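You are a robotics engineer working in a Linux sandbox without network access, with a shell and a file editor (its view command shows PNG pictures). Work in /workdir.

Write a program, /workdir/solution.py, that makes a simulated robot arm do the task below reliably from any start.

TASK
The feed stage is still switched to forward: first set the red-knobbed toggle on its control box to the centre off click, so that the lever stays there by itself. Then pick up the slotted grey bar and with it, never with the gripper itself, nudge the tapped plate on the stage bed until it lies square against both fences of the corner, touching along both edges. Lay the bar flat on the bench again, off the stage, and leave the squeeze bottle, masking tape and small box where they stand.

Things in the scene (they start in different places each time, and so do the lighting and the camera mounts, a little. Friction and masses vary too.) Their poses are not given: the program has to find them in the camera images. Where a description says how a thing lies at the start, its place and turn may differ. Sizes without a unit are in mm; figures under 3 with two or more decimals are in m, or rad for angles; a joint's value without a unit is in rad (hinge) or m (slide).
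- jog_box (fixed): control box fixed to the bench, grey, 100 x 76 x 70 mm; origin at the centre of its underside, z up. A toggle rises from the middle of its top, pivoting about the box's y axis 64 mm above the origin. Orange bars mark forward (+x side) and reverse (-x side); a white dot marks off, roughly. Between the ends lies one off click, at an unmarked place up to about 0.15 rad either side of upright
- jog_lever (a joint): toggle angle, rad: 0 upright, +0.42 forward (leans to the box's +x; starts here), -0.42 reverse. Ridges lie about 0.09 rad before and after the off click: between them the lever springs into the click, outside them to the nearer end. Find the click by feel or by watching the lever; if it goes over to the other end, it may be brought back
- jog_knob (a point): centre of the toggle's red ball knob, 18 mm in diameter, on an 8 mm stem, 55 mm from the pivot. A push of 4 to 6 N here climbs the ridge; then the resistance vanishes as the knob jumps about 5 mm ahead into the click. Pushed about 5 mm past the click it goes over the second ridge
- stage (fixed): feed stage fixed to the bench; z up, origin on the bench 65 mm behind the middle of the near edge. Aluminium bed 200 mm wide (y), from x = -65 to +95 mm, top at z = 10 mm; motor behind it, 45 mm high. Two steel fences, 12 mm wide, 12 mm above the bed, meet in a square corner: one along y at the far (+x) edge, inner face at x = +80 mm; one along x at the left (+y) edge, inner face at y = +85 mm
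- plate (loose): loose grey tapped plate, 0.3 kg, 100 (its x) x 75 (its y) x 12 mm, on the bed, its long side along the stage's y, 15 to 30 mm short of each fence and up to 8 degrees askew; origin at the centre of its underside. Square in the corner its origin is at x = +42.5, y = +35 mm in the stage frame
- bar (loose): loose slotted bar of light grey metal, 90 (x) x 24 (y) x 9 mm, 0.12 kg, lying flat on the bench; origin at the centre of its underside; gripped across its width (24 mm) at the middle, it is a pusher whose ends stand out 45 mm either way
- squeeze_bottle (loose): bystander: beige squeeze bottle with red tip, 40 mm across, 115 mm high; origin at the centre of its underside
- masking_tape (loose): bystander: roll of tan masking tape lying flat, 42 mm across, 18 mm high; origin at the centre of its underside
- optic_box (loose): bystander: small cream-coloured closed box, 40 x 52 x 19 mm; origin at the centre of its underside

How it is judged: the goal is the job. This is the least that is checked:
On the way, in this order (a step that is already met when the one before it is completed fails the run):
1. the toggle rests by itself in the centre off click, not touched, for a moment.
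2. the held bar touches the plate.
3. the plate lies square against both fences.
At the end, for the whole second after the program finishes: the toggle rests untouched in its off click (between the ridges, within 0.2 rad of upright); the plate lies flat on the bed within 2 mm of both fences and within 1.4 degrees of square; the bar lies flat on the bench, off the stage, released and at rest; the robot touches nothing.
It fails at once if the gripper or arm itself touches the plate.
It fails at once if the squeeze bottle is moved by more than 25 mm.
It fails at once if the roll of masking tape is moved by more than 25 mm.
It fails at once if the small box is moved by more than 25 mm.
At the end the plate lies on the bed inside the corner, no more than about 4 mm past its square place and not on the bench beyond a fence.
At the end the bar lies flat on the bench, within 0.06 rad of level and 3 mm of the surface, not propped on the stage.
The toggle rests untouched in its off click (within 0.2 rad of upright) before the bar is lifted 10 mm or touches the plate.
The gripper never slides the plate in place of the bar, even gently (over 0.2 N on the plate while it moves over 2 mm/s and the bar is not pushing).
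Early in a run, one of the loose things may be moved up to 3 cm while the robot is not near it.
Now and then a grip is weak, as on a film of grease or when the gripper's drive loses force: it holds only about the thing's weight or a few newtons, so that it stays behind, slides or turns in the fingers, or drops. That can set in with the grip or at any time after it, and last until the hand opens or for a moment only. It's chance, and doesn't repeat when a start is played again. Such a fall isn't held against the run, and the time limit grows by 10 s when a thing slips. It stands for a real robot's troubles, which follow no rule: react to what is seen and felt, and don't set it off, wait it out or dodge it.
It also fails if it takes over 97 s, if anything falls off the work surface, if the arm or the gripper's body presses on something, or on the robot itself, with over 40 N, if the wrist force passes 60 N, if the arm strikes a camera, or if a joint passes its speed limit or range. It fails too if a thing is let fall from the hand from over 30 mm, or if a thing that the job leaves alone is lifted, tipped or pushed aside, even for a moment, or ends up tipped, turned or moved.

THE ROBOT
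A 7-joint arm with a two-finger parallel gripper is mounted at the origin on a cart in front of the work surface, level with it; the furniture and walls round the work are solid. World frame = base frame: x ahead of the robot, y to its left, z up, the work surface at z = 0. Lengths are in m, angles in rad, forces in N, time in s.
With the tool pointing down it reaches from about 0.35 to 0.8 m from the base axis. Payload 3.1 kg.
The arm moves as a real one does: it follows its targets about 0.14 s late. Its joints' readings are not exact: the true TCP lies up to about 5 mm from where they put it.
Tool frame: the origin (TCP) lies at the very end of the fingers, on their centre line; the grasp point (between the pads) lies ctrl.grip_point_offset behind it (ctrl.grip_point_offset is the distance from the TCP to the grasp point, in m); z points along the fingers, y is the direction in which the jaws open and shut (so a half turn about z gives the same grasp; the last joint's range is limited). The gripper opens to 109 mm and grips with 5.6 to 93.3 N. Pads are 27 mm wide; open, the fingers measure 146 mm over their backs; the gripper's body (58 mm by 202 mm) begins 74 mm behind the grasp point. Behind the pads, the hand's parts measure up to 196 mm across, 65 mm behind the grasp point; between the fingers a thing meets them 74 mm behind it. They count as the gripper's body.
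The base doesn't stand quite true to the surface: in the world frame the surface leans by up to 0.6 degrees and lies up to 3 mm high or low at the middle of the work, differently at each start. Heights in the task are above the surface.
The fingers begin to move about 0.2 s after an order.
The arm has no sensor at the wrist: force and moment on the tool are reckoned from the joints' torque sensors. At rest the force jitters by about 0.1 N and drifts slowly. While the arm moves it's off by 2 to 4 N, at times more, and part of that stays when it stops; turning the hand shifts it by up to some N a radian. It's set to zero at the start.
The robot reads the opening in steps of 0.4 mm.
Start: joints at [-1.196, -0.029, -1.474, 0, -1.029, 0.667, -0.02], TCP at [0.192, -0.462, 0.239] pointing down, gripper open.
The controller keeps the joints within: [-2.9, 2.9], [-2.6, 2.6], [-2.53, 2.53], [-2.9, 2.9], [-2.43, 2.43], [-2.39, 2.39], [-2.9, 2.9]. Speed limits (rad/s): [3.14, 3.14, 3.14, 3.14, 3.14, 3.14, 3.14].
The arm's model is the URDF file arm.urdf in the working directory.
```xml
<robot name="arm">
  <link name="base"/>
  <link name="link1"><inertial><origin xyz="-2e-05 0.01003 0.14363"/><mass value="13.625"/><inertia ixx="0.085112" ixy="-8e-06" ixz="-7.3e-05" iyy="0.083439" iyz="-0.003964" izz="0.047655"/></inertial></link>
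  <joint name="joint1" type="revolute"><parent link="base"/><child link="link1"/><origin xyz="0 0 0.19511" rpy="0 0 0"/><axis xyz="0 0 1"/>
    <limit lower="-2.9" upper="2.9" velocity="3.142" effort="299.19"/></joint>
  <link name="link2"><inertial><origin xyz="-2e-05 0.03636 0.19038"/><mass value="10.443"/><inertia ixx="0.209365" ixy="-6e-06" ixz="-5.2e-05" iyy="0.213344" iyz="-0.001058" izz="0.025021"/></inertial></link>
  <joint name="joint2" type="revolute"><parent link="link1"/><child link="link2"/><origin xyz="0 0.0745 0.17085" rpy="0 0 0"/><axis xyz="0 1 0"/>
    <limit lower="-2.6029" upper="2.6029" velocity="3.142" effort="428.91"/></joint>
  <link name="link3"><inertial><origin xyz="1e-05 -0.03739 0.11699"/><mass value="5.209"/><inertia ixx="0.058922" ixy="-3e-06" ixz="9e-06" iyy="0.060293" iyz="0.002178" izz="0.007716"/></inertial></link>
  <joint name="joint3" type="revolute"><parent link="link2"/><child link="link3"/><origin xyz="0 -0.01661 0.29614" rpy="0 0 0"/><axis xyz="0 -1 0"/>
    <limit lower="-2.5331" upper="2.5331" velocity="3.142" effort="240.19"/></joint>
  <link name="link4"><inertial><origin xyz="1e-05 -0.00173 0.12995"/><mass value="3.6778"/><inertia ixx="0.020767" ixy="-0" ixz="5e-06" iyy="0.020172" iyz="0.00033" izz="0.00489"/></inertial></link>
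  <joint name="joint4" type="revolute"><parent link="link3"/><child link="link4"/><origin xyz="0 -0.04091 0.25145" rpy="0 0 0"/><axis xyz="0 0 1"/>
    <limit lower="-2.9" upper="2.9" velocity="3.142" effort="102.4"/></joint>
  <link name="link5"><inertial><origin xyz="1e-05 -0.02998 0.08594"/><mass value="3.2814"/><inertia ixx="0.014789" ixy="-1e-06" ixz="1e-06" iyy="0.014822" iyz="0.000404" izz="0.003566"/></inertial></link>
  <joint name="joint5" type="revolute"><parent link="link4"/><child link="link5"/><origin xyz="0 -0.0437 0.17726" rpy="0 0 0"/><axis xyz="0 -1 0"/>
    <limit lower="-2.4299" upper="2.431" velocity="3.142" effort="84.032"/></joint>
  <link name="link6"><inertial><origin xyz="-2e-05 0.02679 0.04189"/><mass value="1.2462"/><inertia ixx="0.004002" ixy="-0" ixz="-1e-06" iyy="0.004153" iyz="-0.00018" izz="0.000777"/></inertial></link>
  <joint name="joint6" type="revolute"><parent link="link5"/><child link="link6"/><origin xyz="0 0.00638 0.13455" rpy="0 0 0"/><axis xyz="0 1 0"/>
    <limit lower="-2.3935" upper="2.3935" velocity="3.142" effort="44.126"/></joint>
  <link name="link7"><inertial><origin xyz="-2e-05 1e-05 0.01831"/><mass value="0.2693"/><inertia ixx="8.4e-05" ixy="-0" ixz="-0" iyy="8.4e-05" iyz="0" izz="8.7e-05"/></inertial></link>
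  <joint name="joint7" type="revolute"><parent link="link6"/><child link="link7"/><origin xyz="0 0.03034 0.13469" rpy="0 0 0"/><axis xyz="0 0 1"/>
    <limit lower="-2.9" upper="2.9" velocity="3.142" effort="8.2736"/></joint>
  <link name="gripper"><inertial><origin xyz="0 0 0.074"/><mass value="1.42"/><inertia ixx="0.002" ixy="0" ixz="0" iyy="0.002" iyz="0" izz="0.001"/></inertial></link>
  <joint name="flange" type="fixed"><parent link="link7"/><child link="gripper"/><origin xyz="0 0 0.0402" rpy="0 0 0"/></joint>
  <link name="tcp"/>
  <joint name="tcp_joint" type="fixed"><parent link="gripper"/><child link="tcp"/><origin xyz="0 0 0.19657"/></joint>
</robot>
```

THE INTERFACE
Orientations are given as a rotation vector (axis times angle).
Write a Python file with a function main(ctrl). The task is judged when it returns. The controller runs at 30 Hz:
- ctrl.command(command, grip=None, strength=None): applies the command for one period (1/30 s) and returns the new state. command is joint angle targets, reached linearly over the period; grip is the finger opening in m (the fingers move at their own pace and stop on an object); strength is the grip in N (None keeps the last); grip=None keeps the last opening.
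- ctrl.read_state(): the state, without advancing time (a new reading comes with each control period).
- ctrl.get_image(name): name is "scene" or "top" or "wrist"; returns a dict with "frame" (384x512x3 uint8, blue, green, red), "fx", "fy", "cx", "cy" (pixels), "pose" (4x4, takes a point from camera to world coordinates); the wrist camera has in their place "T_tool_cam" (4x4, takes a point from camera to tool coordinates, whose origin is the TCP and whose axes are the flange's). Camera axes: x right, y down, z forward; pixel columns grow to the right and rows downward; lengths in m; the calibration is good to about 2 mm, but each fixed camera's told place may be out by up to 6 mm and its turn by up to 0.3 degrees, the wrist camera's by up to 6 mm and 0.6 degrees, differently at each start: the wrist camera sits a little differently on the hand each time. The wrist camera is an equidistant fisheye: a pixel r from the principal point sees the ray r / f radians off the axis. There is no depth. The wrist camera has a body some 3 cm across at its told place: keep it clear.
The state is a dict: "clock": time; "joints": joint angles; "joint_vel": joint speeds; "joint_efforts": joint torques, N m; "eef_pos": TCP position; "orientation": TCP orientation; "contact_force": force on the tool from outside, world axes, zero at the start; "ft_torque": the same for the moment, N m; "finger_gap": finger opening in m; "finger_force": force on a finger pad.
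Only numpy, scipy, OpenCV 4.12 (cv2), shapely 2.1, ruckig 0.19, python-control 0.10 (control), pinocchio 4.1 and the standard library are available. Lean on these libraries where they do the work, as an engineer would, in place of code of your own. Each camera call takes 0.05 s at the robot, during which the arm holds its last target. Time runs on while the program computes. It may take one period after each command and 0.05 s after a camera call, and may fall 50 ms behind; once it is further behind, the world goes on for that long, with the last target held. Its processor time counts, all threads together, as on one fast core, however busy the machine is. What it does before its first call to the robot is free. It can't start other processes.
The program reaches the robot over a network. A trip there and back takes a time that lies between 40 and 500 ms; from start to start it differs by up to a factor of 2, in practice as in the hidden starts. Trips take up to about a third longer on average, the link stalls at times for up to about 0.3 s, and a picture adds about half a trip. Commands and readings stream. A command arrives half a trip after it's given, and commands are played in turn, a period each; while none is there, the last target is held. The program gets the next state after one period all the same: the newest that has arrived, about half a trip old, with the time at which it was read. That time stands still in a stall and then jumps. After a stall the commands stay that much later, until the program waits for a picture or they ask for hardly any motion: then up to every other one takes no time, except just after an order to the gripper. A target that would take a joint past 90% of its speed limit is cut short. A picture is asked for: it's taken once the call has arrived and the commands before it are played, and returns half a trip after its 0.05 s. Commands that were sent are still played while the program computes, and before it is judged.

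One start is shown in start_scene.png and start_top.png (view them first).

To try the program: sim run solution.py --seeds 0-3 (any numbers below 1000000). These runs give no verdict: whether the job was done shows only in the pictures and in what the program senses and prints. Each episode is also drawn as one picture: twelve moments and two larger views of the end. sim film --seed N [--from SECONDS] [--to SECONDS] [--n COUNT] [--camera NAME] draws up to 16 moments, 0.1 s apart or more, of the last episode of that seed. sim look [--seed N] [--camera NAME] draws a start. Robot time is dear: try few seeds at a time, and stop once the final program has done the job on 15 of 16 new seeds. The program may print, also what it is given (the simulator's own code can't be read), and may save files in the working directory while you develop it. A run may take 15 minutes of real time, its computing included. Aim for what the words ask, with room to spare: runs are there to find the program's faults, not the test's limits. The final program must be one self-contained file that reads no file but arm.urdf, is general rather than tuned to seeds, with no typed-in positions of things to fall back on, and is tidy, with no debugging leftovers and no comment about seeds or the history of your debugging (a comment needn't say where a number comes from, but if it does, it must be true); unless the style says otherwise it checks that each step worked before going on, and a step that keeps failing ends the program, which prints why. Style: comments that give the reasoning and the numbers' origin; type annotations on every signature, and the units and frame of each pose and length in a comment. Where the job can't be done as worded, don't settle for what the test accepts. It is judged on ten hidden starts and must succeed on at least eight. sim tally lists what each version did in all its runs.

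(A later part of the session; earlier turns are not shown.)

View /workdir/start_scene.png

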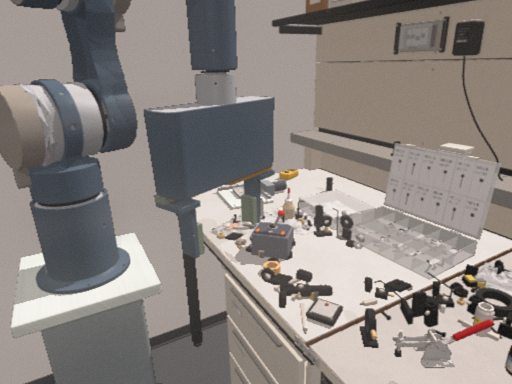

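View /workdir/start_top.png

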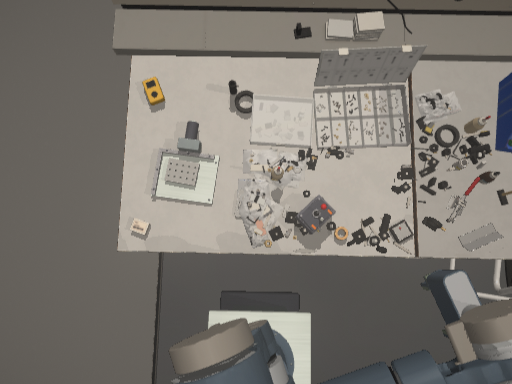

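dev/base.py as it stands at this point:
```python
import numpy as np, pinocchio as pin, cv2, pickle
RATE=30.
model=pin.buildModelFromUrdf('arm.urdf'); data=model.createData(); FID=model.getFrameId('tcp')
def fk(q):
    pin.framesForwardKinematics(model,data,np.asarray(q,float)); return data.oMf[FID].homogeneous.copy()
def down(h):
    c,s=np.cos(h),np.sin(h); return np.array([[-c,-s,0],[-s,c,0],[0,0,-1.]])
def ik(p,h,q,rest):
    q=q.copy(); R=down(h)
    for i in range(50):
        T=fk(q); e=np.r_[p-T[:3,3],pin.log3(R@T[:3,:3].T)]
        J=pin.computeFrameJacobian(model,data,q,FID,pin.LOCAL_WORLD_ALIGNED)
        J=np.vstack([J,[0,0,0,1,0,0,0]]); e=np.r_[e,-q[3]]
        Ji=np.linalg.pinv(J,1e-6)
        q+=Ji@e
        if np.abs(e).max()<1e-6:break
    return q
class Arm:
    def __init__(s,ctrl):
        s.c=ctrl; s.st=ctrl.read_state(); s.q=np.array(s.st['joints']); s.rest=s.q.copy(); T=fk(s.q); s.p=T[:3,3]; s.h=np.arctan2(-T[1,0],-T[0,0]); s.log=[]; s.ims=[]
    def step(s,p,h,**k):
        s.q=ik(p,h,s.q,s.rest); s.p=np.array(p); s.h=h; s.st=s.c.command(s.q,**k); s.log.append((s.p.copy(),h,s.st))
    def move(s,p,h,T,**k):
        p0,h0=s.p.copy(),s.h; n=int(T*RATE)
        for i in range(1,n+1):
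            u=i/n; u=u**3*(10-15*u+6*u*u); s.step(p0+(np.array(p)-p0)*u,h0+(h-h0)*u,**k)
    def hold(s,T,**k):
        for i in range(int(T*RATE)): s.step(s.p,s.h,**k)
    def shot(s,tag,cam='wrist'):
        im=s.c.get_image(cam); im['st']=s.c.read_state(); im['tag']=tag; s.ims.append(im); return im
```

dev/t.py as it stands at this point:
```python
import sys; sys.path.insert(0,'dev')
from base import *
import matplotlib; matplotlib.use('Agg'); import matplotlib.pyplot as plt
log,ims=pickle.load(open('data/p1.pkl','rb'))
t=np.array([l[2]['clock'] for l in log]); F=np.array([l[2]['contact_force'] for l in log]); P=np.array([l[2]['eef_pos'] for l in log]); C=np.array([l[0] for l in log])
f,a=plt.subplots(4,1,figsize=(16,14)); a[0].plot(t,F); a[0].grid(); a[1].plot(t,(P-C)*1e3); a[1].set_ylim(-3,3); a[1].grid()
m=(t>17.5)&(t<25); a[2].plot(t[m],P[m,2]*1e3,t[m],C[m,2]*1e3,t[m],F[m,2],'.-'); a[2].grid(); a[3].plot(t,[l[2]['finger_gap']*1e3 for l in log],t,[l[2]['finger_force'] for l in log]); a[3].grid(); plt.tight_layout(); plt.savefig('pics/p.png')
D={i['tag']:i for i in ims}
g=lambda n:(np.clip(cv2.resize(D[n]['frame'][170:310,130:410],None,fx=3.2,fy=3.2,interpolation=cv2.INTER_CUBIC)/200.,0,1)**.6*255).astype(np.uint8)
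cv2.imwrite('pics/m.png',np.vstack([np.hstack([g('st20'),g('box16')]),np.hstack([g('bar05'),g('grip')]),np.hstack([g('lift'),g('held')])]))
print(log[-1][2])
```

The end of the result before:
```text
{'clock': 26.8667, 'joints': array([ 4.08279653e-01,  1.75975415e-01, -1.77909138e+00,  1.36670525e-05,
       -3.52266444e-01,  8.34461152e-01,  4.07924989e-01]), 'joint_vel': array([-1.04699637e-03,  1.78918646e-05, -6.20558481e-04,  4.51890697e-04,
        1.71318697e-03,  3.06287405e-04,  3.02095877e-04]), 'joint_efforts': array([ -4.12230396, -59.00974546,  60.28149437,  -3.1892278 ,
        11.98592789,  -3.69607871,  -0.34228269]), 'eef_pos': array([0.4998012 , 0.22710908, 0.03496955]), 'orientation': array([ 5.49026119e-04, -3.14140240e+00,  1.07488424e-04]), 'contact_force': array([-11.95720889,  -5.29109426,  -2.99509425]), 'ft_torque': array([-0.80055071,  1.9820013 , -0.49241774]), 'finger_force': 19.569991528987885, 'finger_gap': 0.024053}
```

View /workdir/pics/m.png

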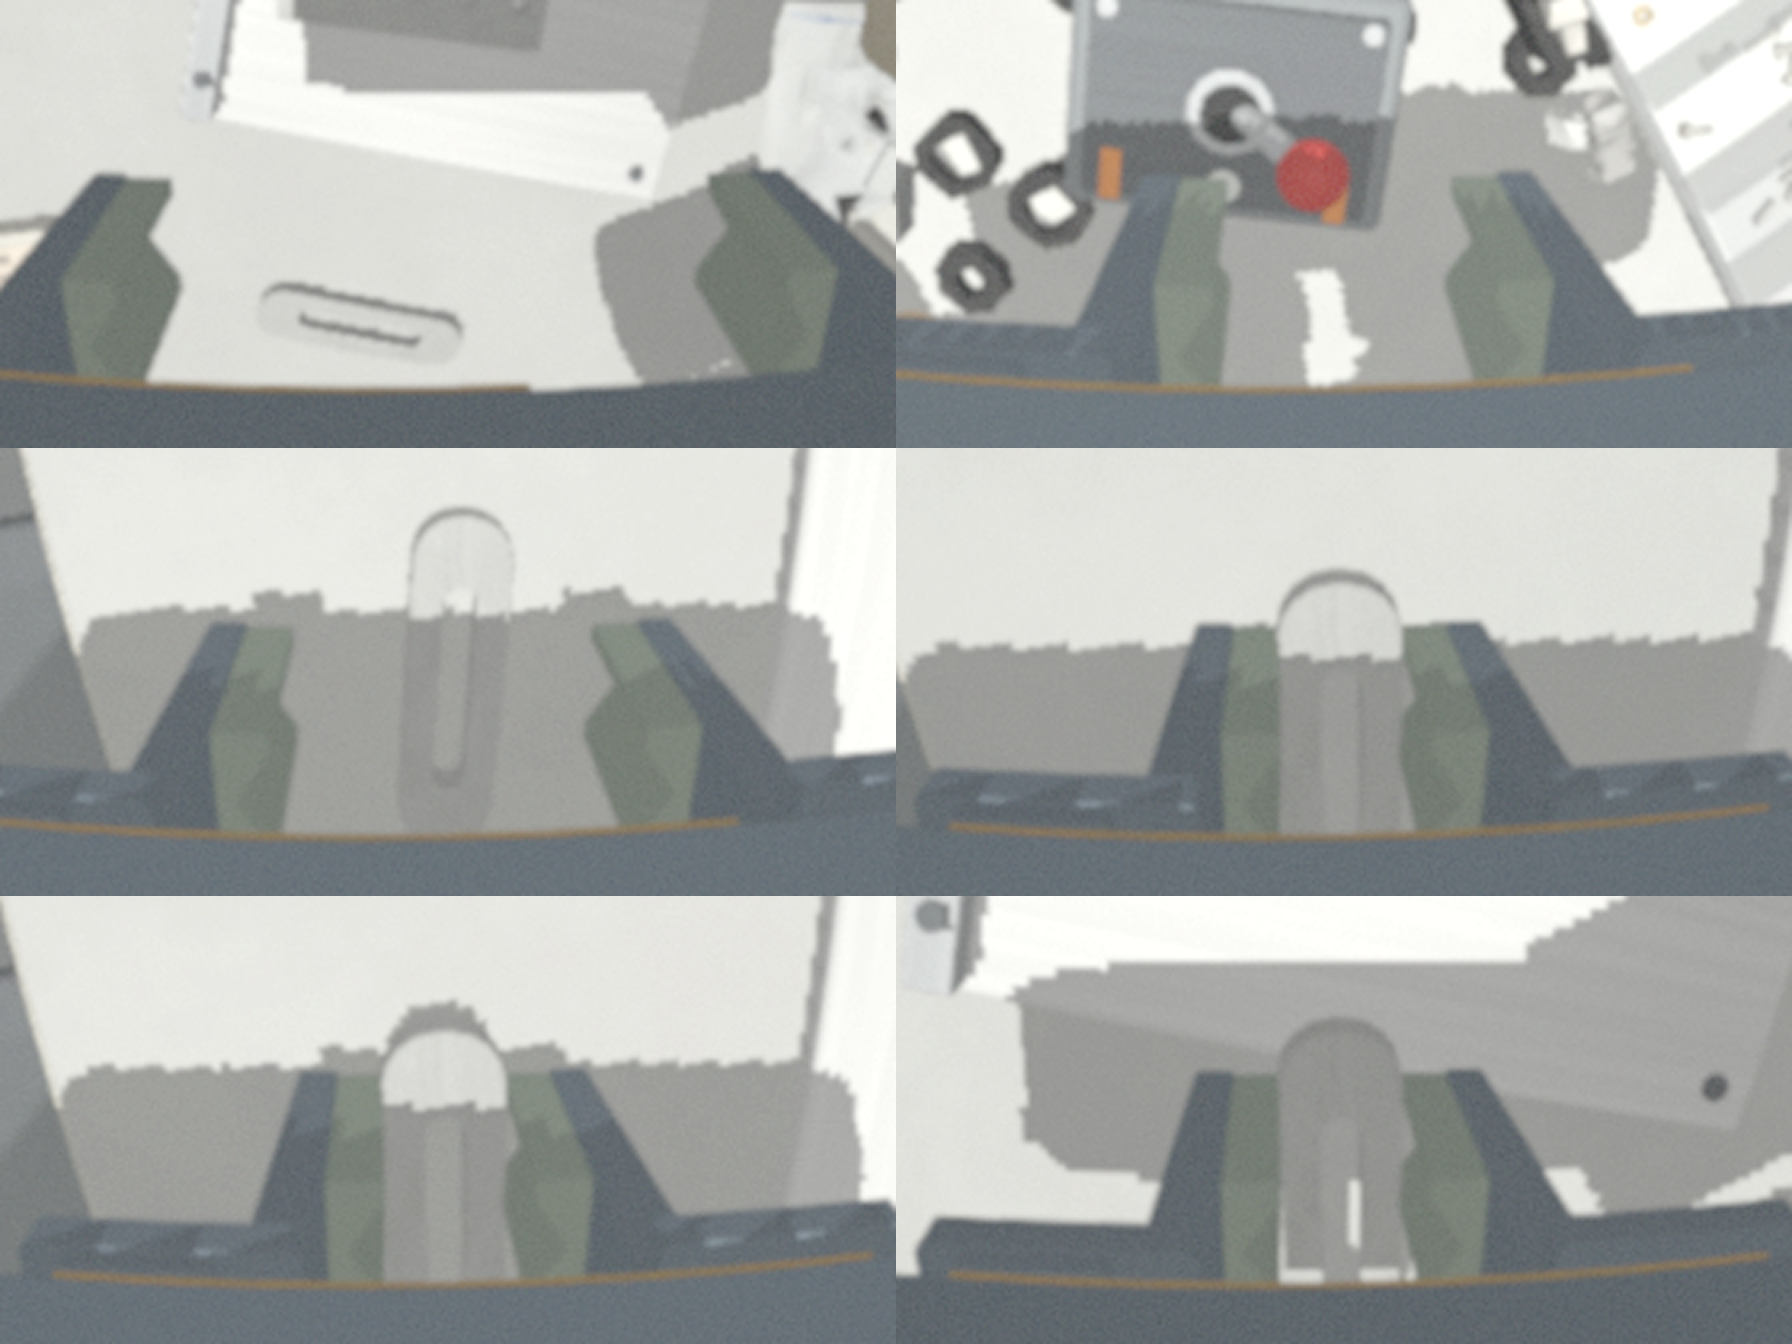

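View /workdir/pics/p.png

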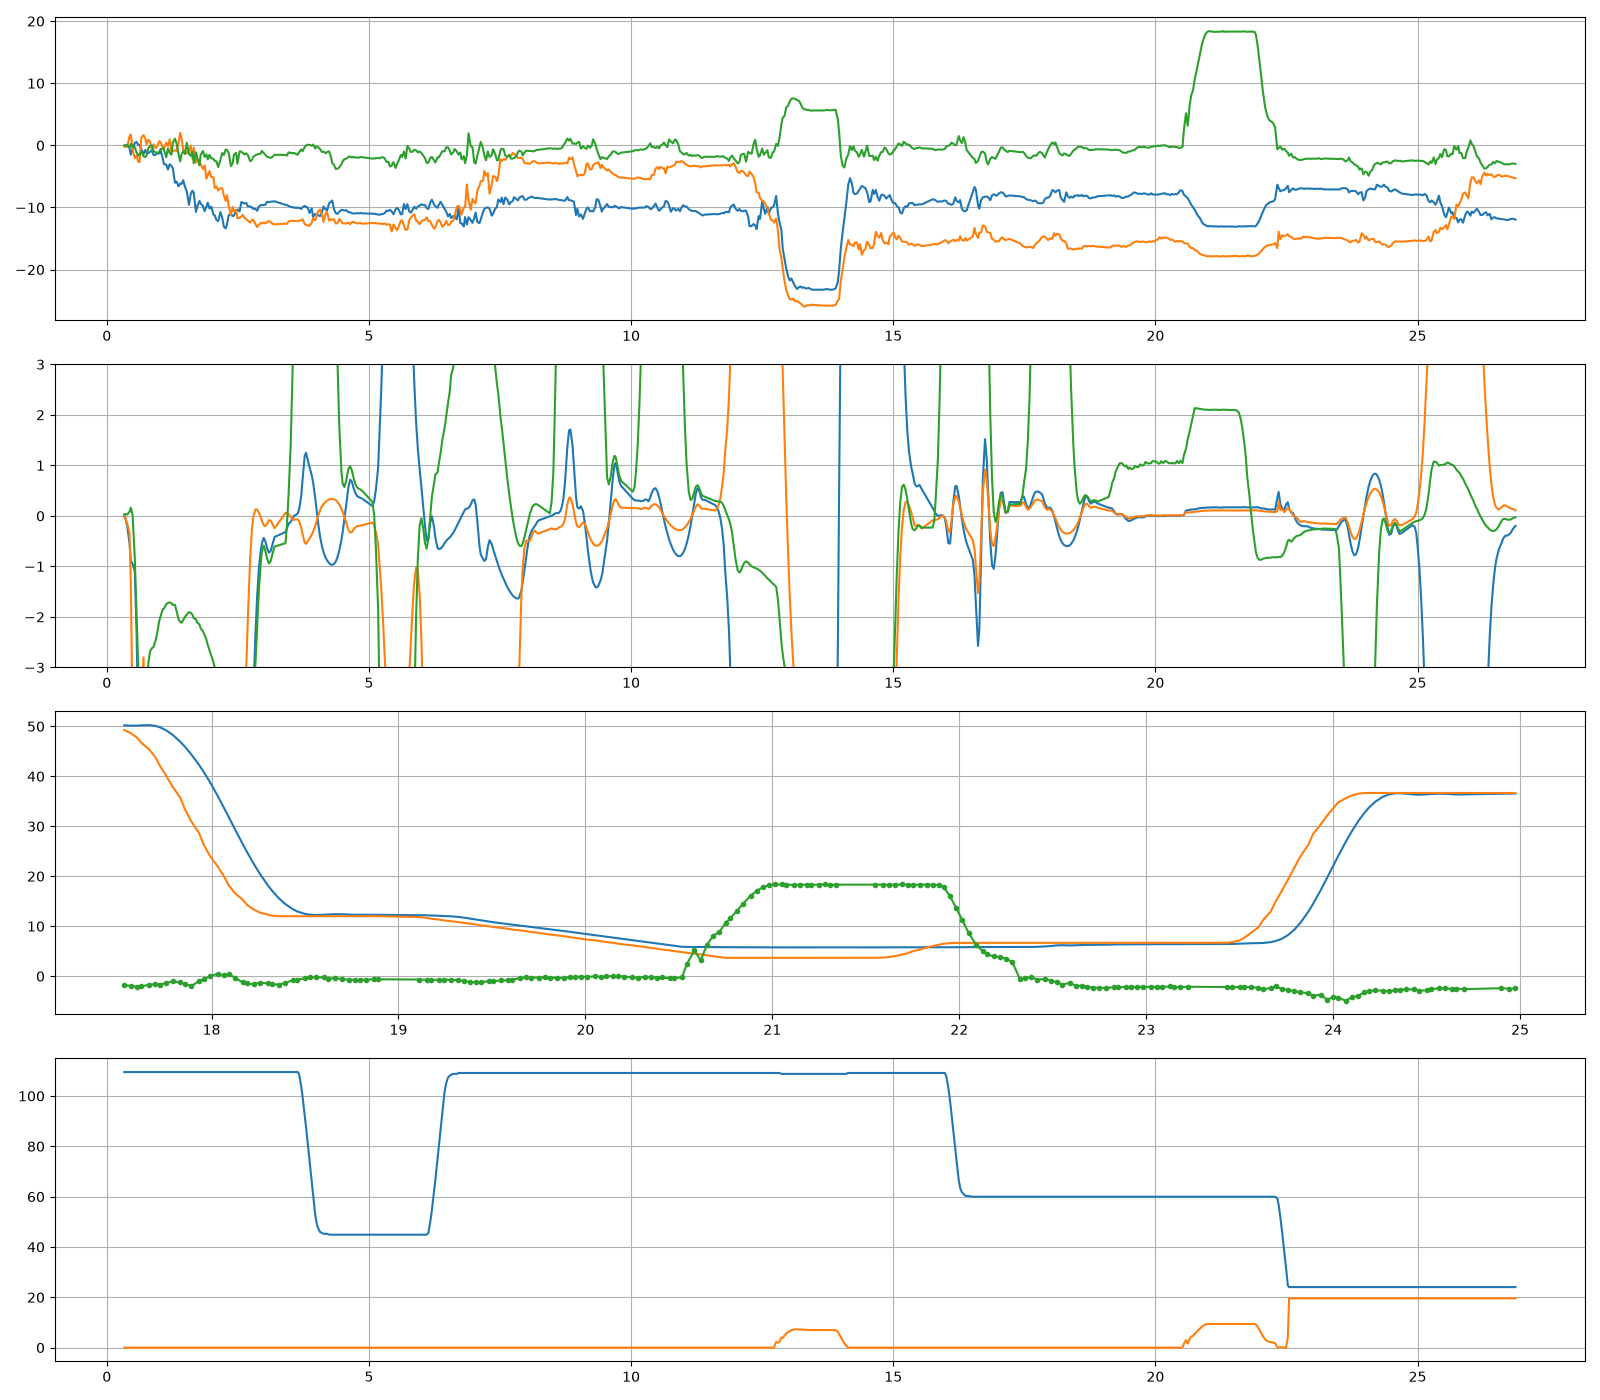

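```bash
cd /workdir; cat >> dev/base.py <<'E'
def campose(im,Ttc=None):
    if 'pose' in im: return im['pose']
    return fk(im['st']['joints'])@(im['T_tool_cam'] if Ttc is None else Ttc)
def proj(im,T,P):
    c=(P-T[:3,3])@T[:3,:3]
    if 'pose' in im: k=1/c[...,2]
    else:
        r=np.hypot(c[...,0],c[...,1])+1e-12; k=np.arctan2(r,c[...,2])/r
    return np.stack([im['cx']+im['fx']*k*c[...,0],im['cy']+im['fy']*k*c[...,1]],-1)
def ortho(im,T,c,yaw,z,half,res):
    g=np.arange(-half,half+1e-9,res); X,Y=np.meshgrid(g,-g)
    P=np.stack([c[0]+np.cos(yaw)*X-np.sin(yaw)*Y,c[1]+np.sin(yaw)*X+np.cos(yaw)*Y,z+0*X],-1)
    uv=proj(im,T,P).astype(np.float32); return cv2.remap(im['frame'],uv[...,0],uv[...,1],cv2.INTER_CUBIC)
E
cat > dev/t.py <<'E'
import sys; sys.path.insert(0,'dev')
from base import *
import matplotlib; matplotlib.use('Agg'); import matplotlib.pyplot as plt
log,ims=pickle.load(open('data/p1.pkl','rb')); D={i['tag']:i for i in ims}
f,a=plt.subplots(2,2,figsize=(18,18)); a=a.ravel()
for ax,(n,c,yaw,z,h) in zip(a,[('st10',(.6,.2),-.2,.0278,.16),('st05',(.6,.2),-.2,.0278,.13),('box16',(.56,-.2),-.58,.075,.07),('bar05',(.4237,.271),1.4,.0148,.07)]):
    o=ortho(D[n],campose(D[n]),c,yaw,z,h,h/500); ax.imshow((o[...,::-1]/220.).clip(0,1)**.7,extent=np.array([-h,h,-h,h])*1e3); ax.locator_params(nbins=16)
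plt.tight_layout(); plt.savefig('pics/p.png')
cv2.imwrite('pics/m.png',np.hstack([cv2.resize(cv2.imread('start_top.png')[165:255,200:290],None,fx=8,fy=8,interpolation=cv2.INTER_CUBIC),cv2.resize(cv2.imread('start_scene.png')[180:270,190:280],None,fx=8,fy=8,interpolation=cv2.INTER_CUBIC)]))
E
python dev/t.py
```

View /workdir/pics/p.png

View /workdir/pics/m.png

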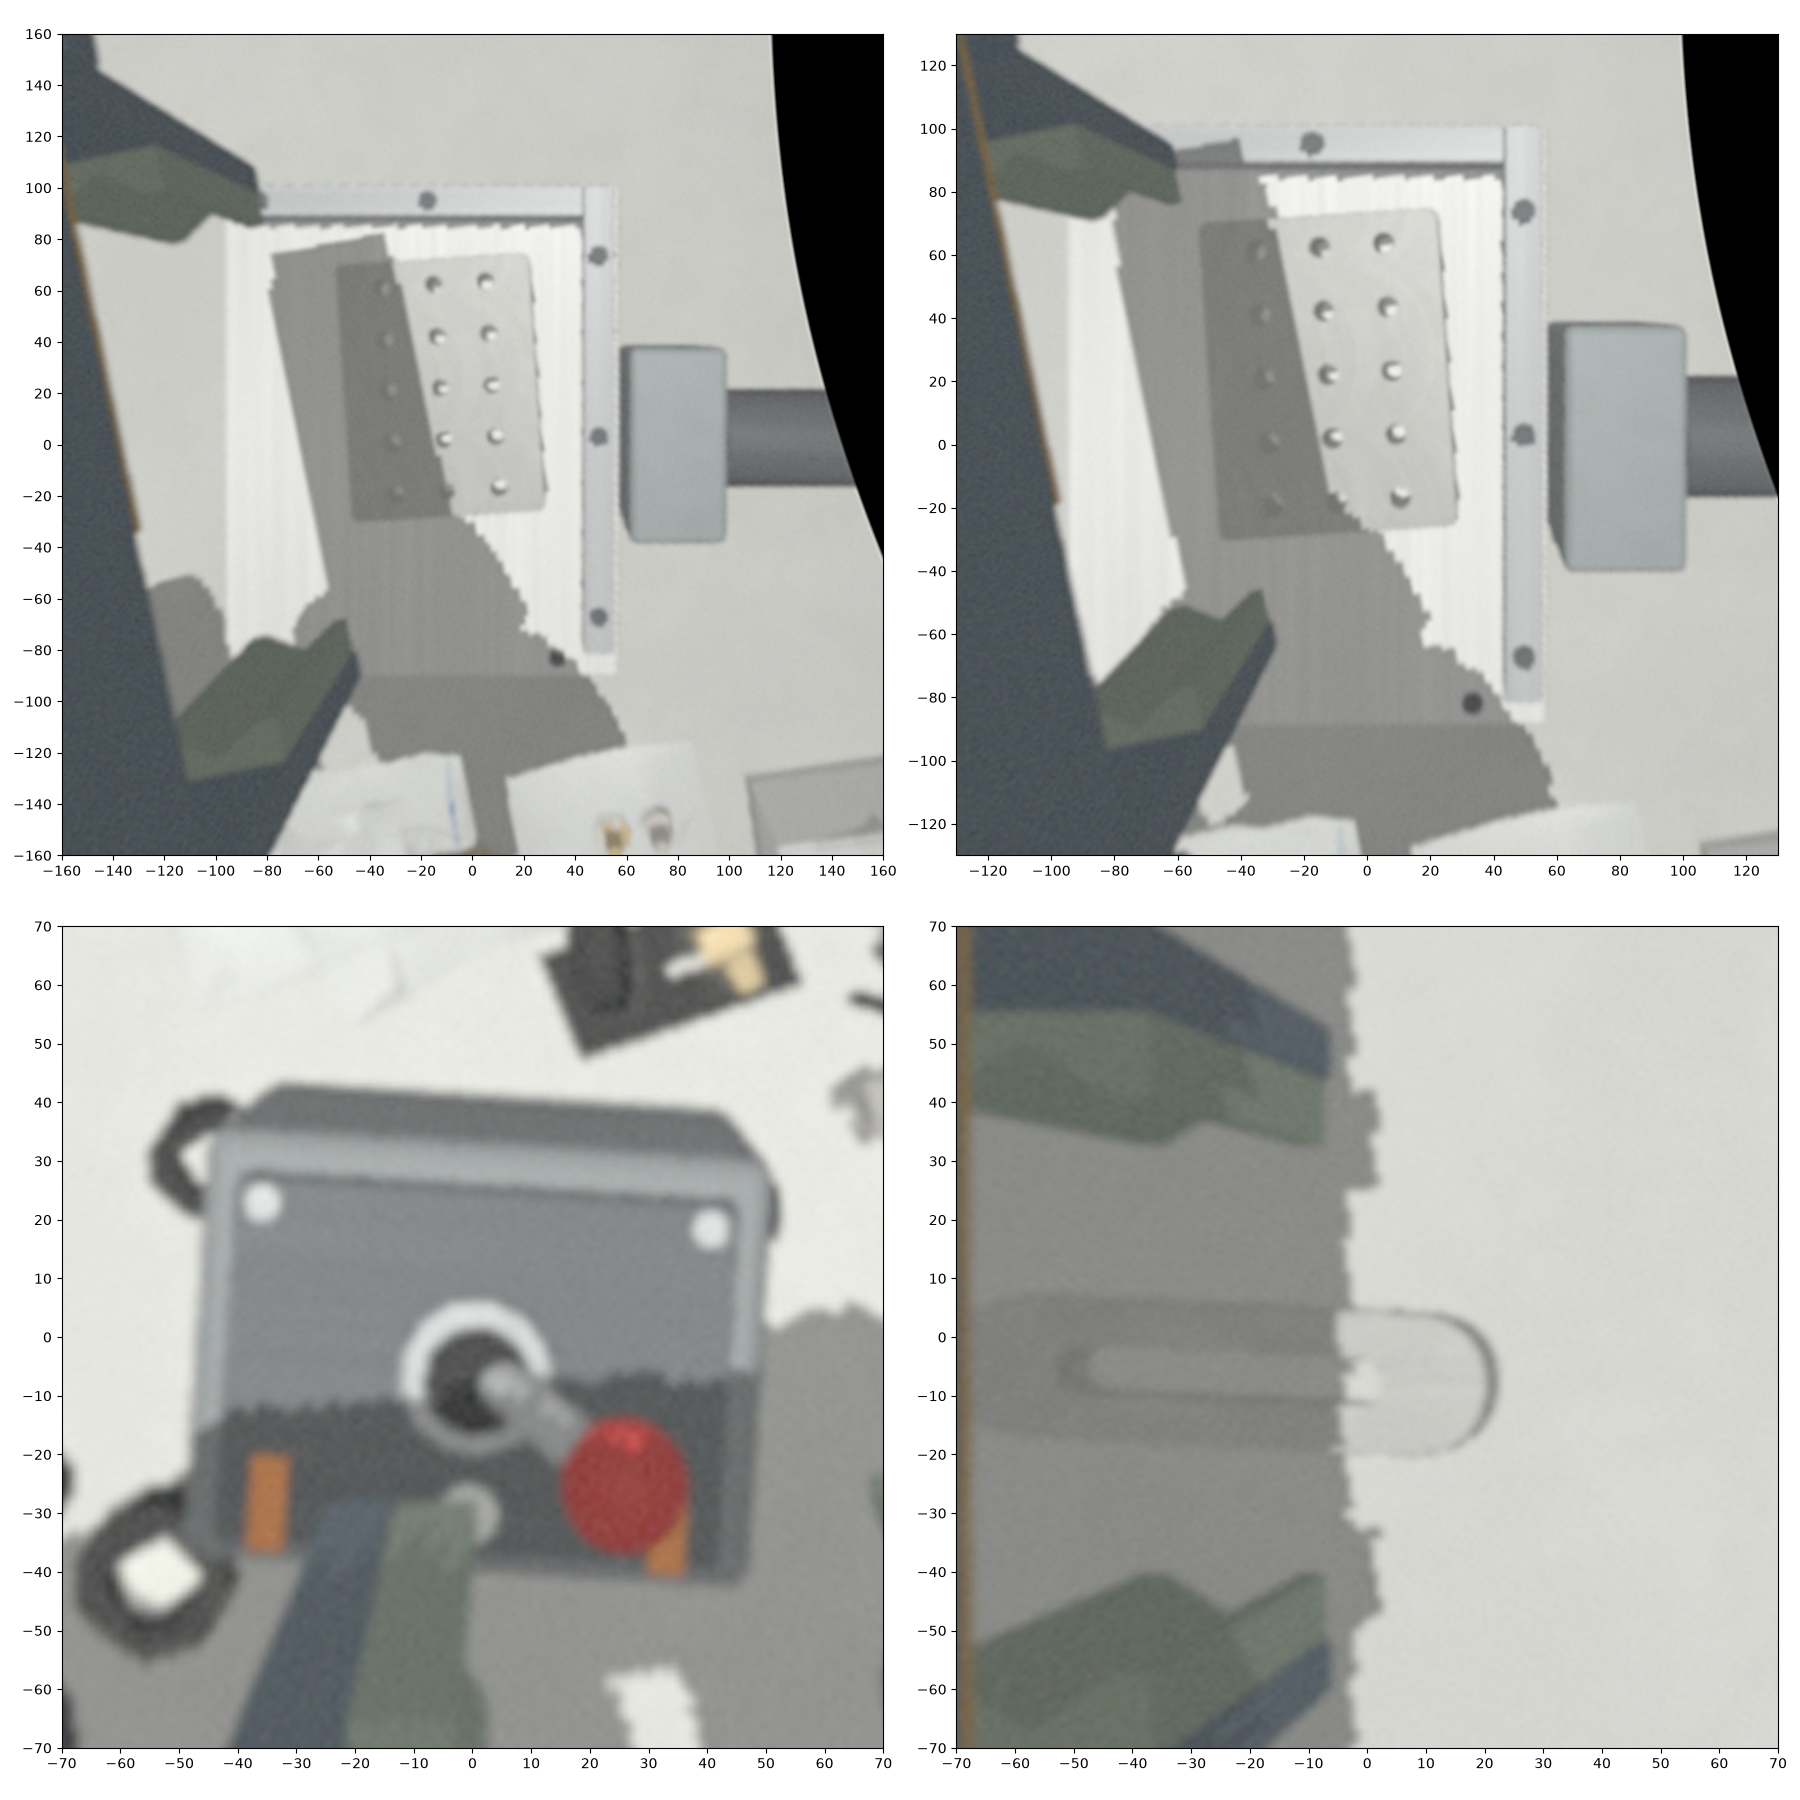

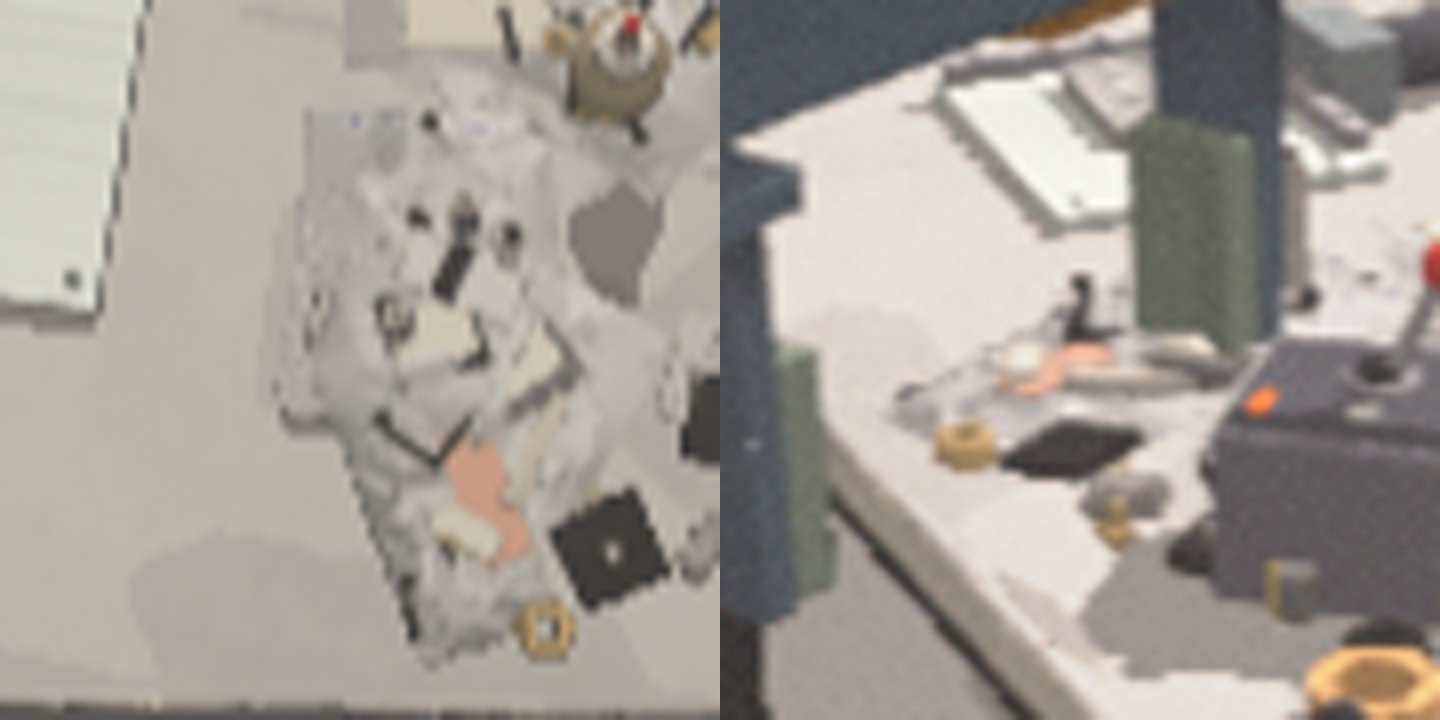

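```bash
cd /workdir; cat > dev/t.py <<'E'
import sys; sys.path.insert(0,'dev')
from base import *
import matplotlib; matplotlib.use('Agg'); import matplotlib.pyplot as plt
log,ims=pickle.load(open('data/p1.pkl','rb')); D={i['tag']:i for i in ims}
f,a=plt.subplots(2,2,figsize=(18,18)); a=a.ravel()
yaw=-.2; R=np.array([[np.cos(yaw),-np.sin(yaw)],[np.sin(yaw),np.cos(yaw)]]); o0=np.array([.6,.2])+R@[-.037,.0045]
for ax,(n,c,yaw,z,h) in zip(a,[('st20',o0,-.2,.0295,.2),('st20',o0,-.2,.0175,.12),('st20',o0,-.2,.0525,.2),('box24open',(.5567,-.207),-.635,.075,.06)]):
    o=ortho(D[n],campose(D[n]),c,yaw,z,h,h/500); ax.imshow((o[...,::-1]/220.).clip(0,1)**.7,extent=np.array([-h,h,-h,h])*1e3); ax.locator_params(nbins=24); ax.grid(alpha=.25)
plt.tight_layout(); plt.savefig('pics/p.png')
f,a=plt.subplots(2,2,figsize=(18,12)); a=a.ravel()
for ax,(n,x0,x1) in zip(a,[('st20',120,220),('st20',320,420),('held',180,280),('held',260,360)]):
    ax.imshow((D[n]['frame'][...,::-1]/160.).clip(0,1)**.6,interpolation='bicubic'); ax.set_xlim(x0,x1); ax.set_ylim(295,215); ax.locator_params(nbins=20); ax.grid(alpha=.25)
plt.tight_layout(); plt.savefig('pics/m.png')
print(D['st20']['st']['finger_gap'],D['held']['st']['finger_gap'])
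E
python dev/t.py
```

View /workdir/pics/p.png

View /workdir/pics/m.png

```text
0.109136 0.024053
```

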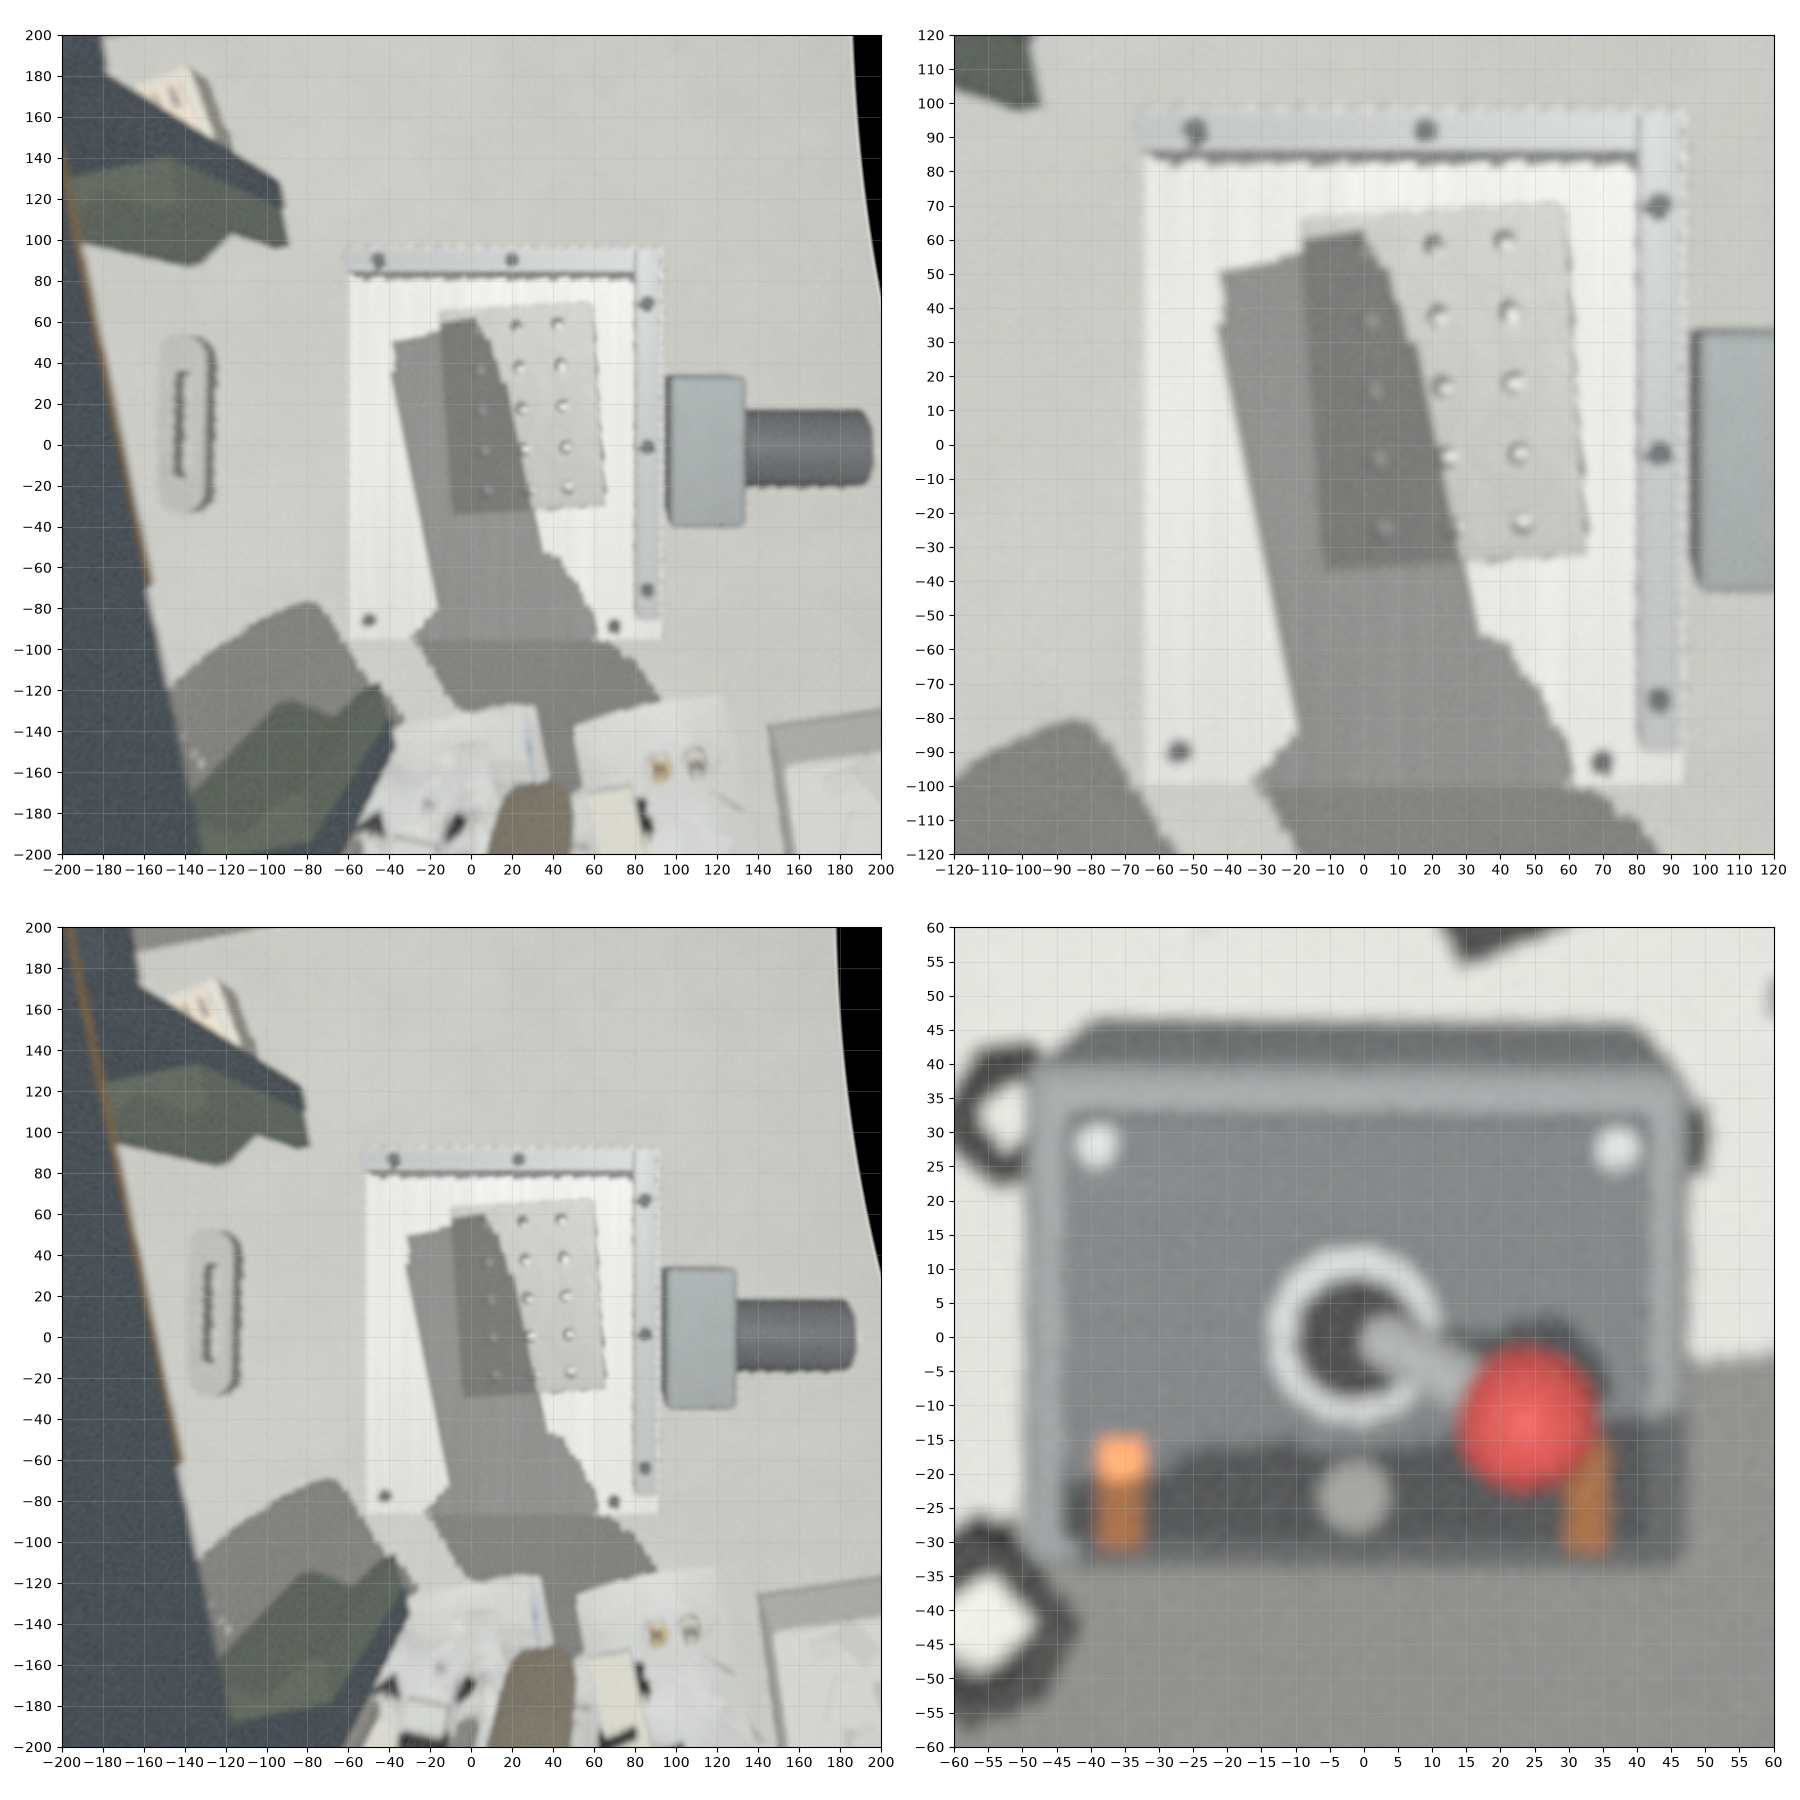

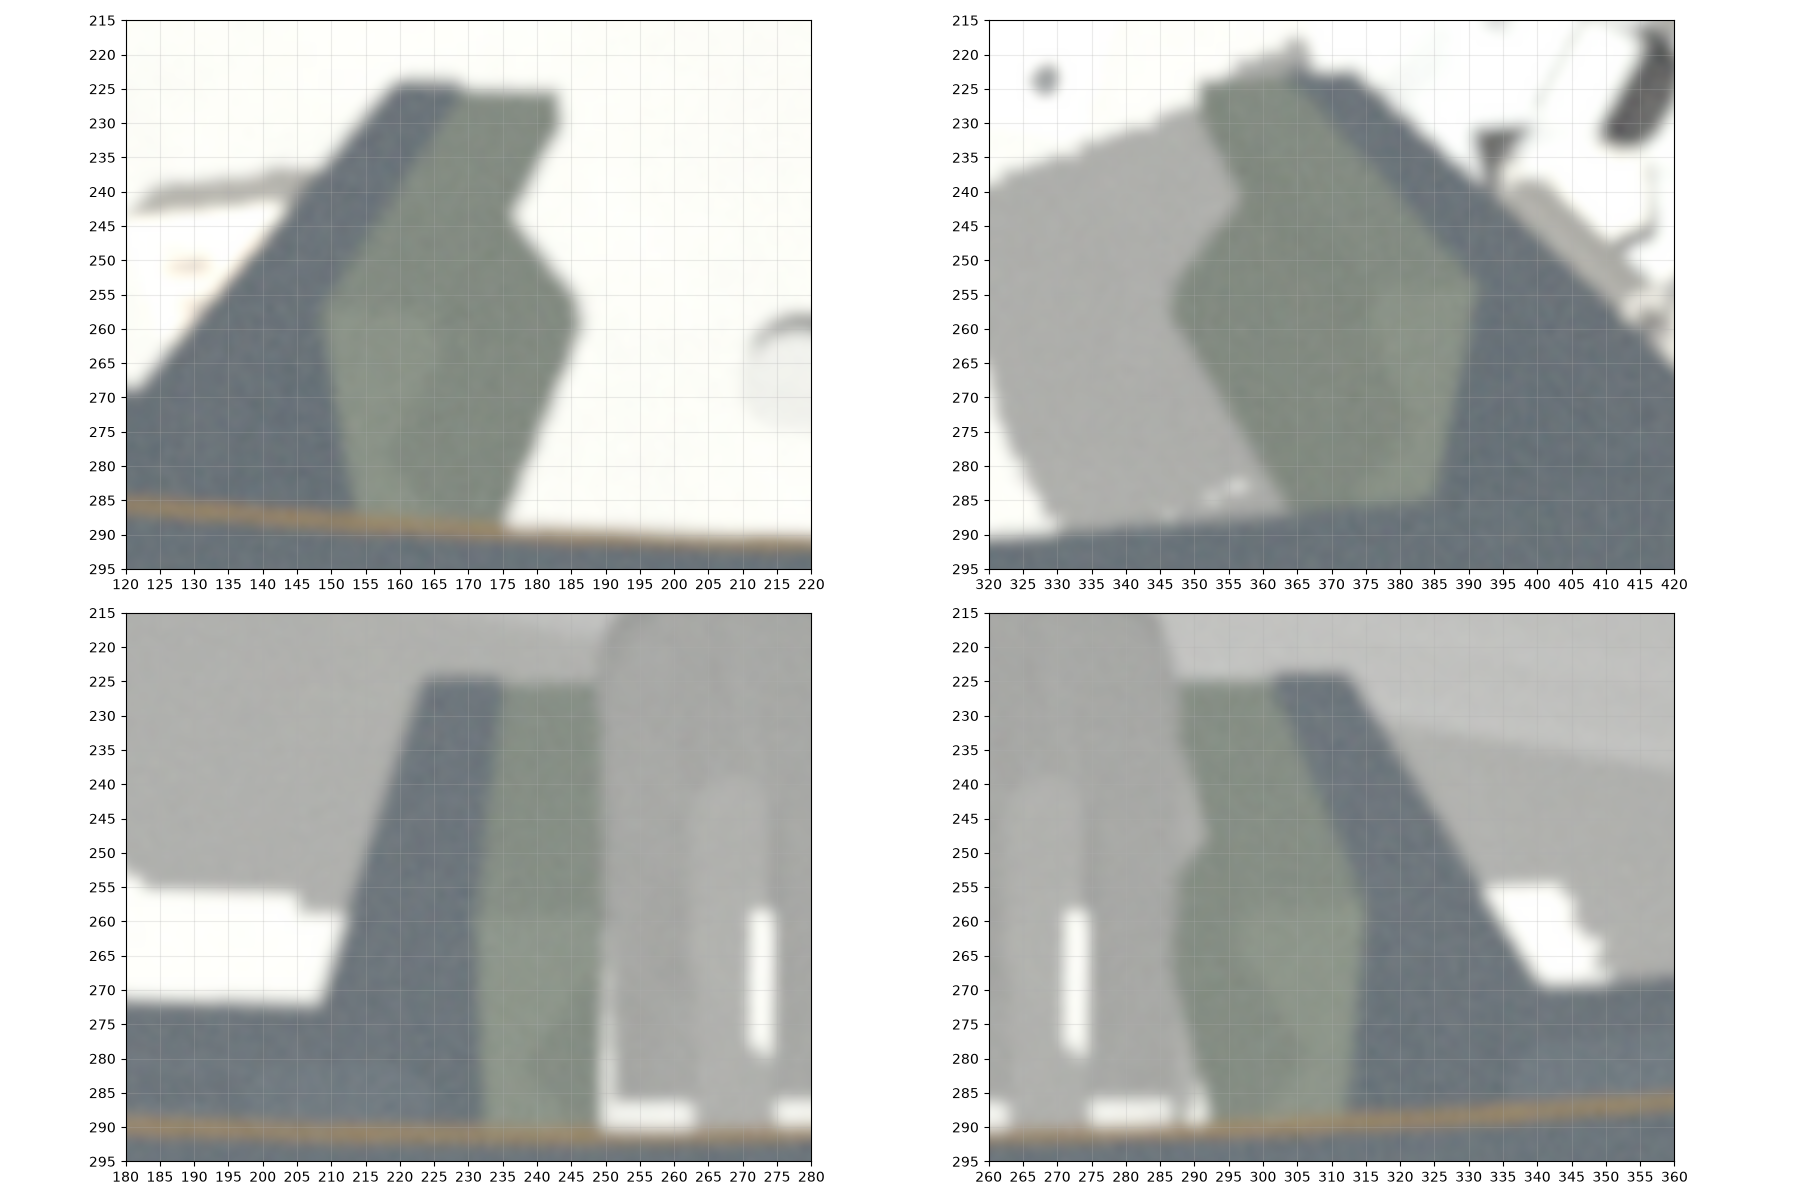

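```bash
cd /workdir; cat > dev/t.py <<'E'
import sys; sys.path.insert(0,'dev')
from base import *
from scipy.optimize import least_squares
np.set_printoptions(precision=2,suppress=True)
log,ims=pickle.load(open('data/p1.pkl','rb')); D={i['tag']:i for i in ims}; im=D['st20']; T0=im['T_tool_cam']
N=None
obs=dict(A=[(159.3,224), (373.3,222.3), (223.3,224.3), (312.5,223.7)],B=[(169.5,225), (363,222.8), (235,225), (301.5,224.3)],C=[(183,225.7), (351,224.3), (249.3,225.5), (287.5,225)],
D=[(176,243), (356.7,241),N,N],E=[(148.5,256.5), (391.5,253.5), (231,260), (315,258.5)],F=[(186.5,258), (346.5,257), N,N],G=[(122,269.5),N,(208.5,272.5), (340,269.5)],H=[(175,289),(364,287),N,N],I=[(154,288),(385,285),(232.5,290),(312,289)])
g=[.10914,.10914,.02405,.02405]; sg=[1,-1,1,-1]
def res(x):
    T=T0.copy(); T[1,3]+=x[0]; T[:3,:3]=pin.exp3(np.array([0,0,x[1]]))@T[:3,:3]; r=[]
    for k,(n,o) in enumerate(obs.items()):
        p=x[2+3*k:5+3*k]
        for uv,gg,s in zip(o,g,sg):
            if uv: r+=list(proj(im,T,np.array([p[0],s*(gg/2+p[1]),p[2]]))-uv)
        if o[2] is None: r.append(p[1]*1e3)
    return r
s=least_squares(res,np.zeros(2+3*len(obs)),x_scale=1e-3); print(s.x[:2]*1e3,np.abs(s.fun).max())
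for k,n in enumerate(obs): print(n,s.x[2+3*k:5+3*k]*1e3)
print(T0, im['fx'])
E
python dev/t.py
```

```text
[1.34 4.39] 1.8706472142442863
A [-8.28 16.63 -1.97]
B [-7.92  9.3  -1.98]
C [-7.9   0.12 -3.05]
D [ -2.11   0.87 -17.31]
E [ -8.69   8.67 -48.87]
F [16.74  0.13 -2.19]
G [ -9.17  17.94 -62.6 ]
H [ 16.95  -0.18 -39.7 ]
I [ 10.45   8.71 -48.52]
[[ 0.    0.96  0.27 -0.08]
 [-1.    0.   -0.    0.01]
 [-0.   -0.27  0.96 -0.18]
 [ 0.    0.    0.    1.  ]] 297.3186396354542
```

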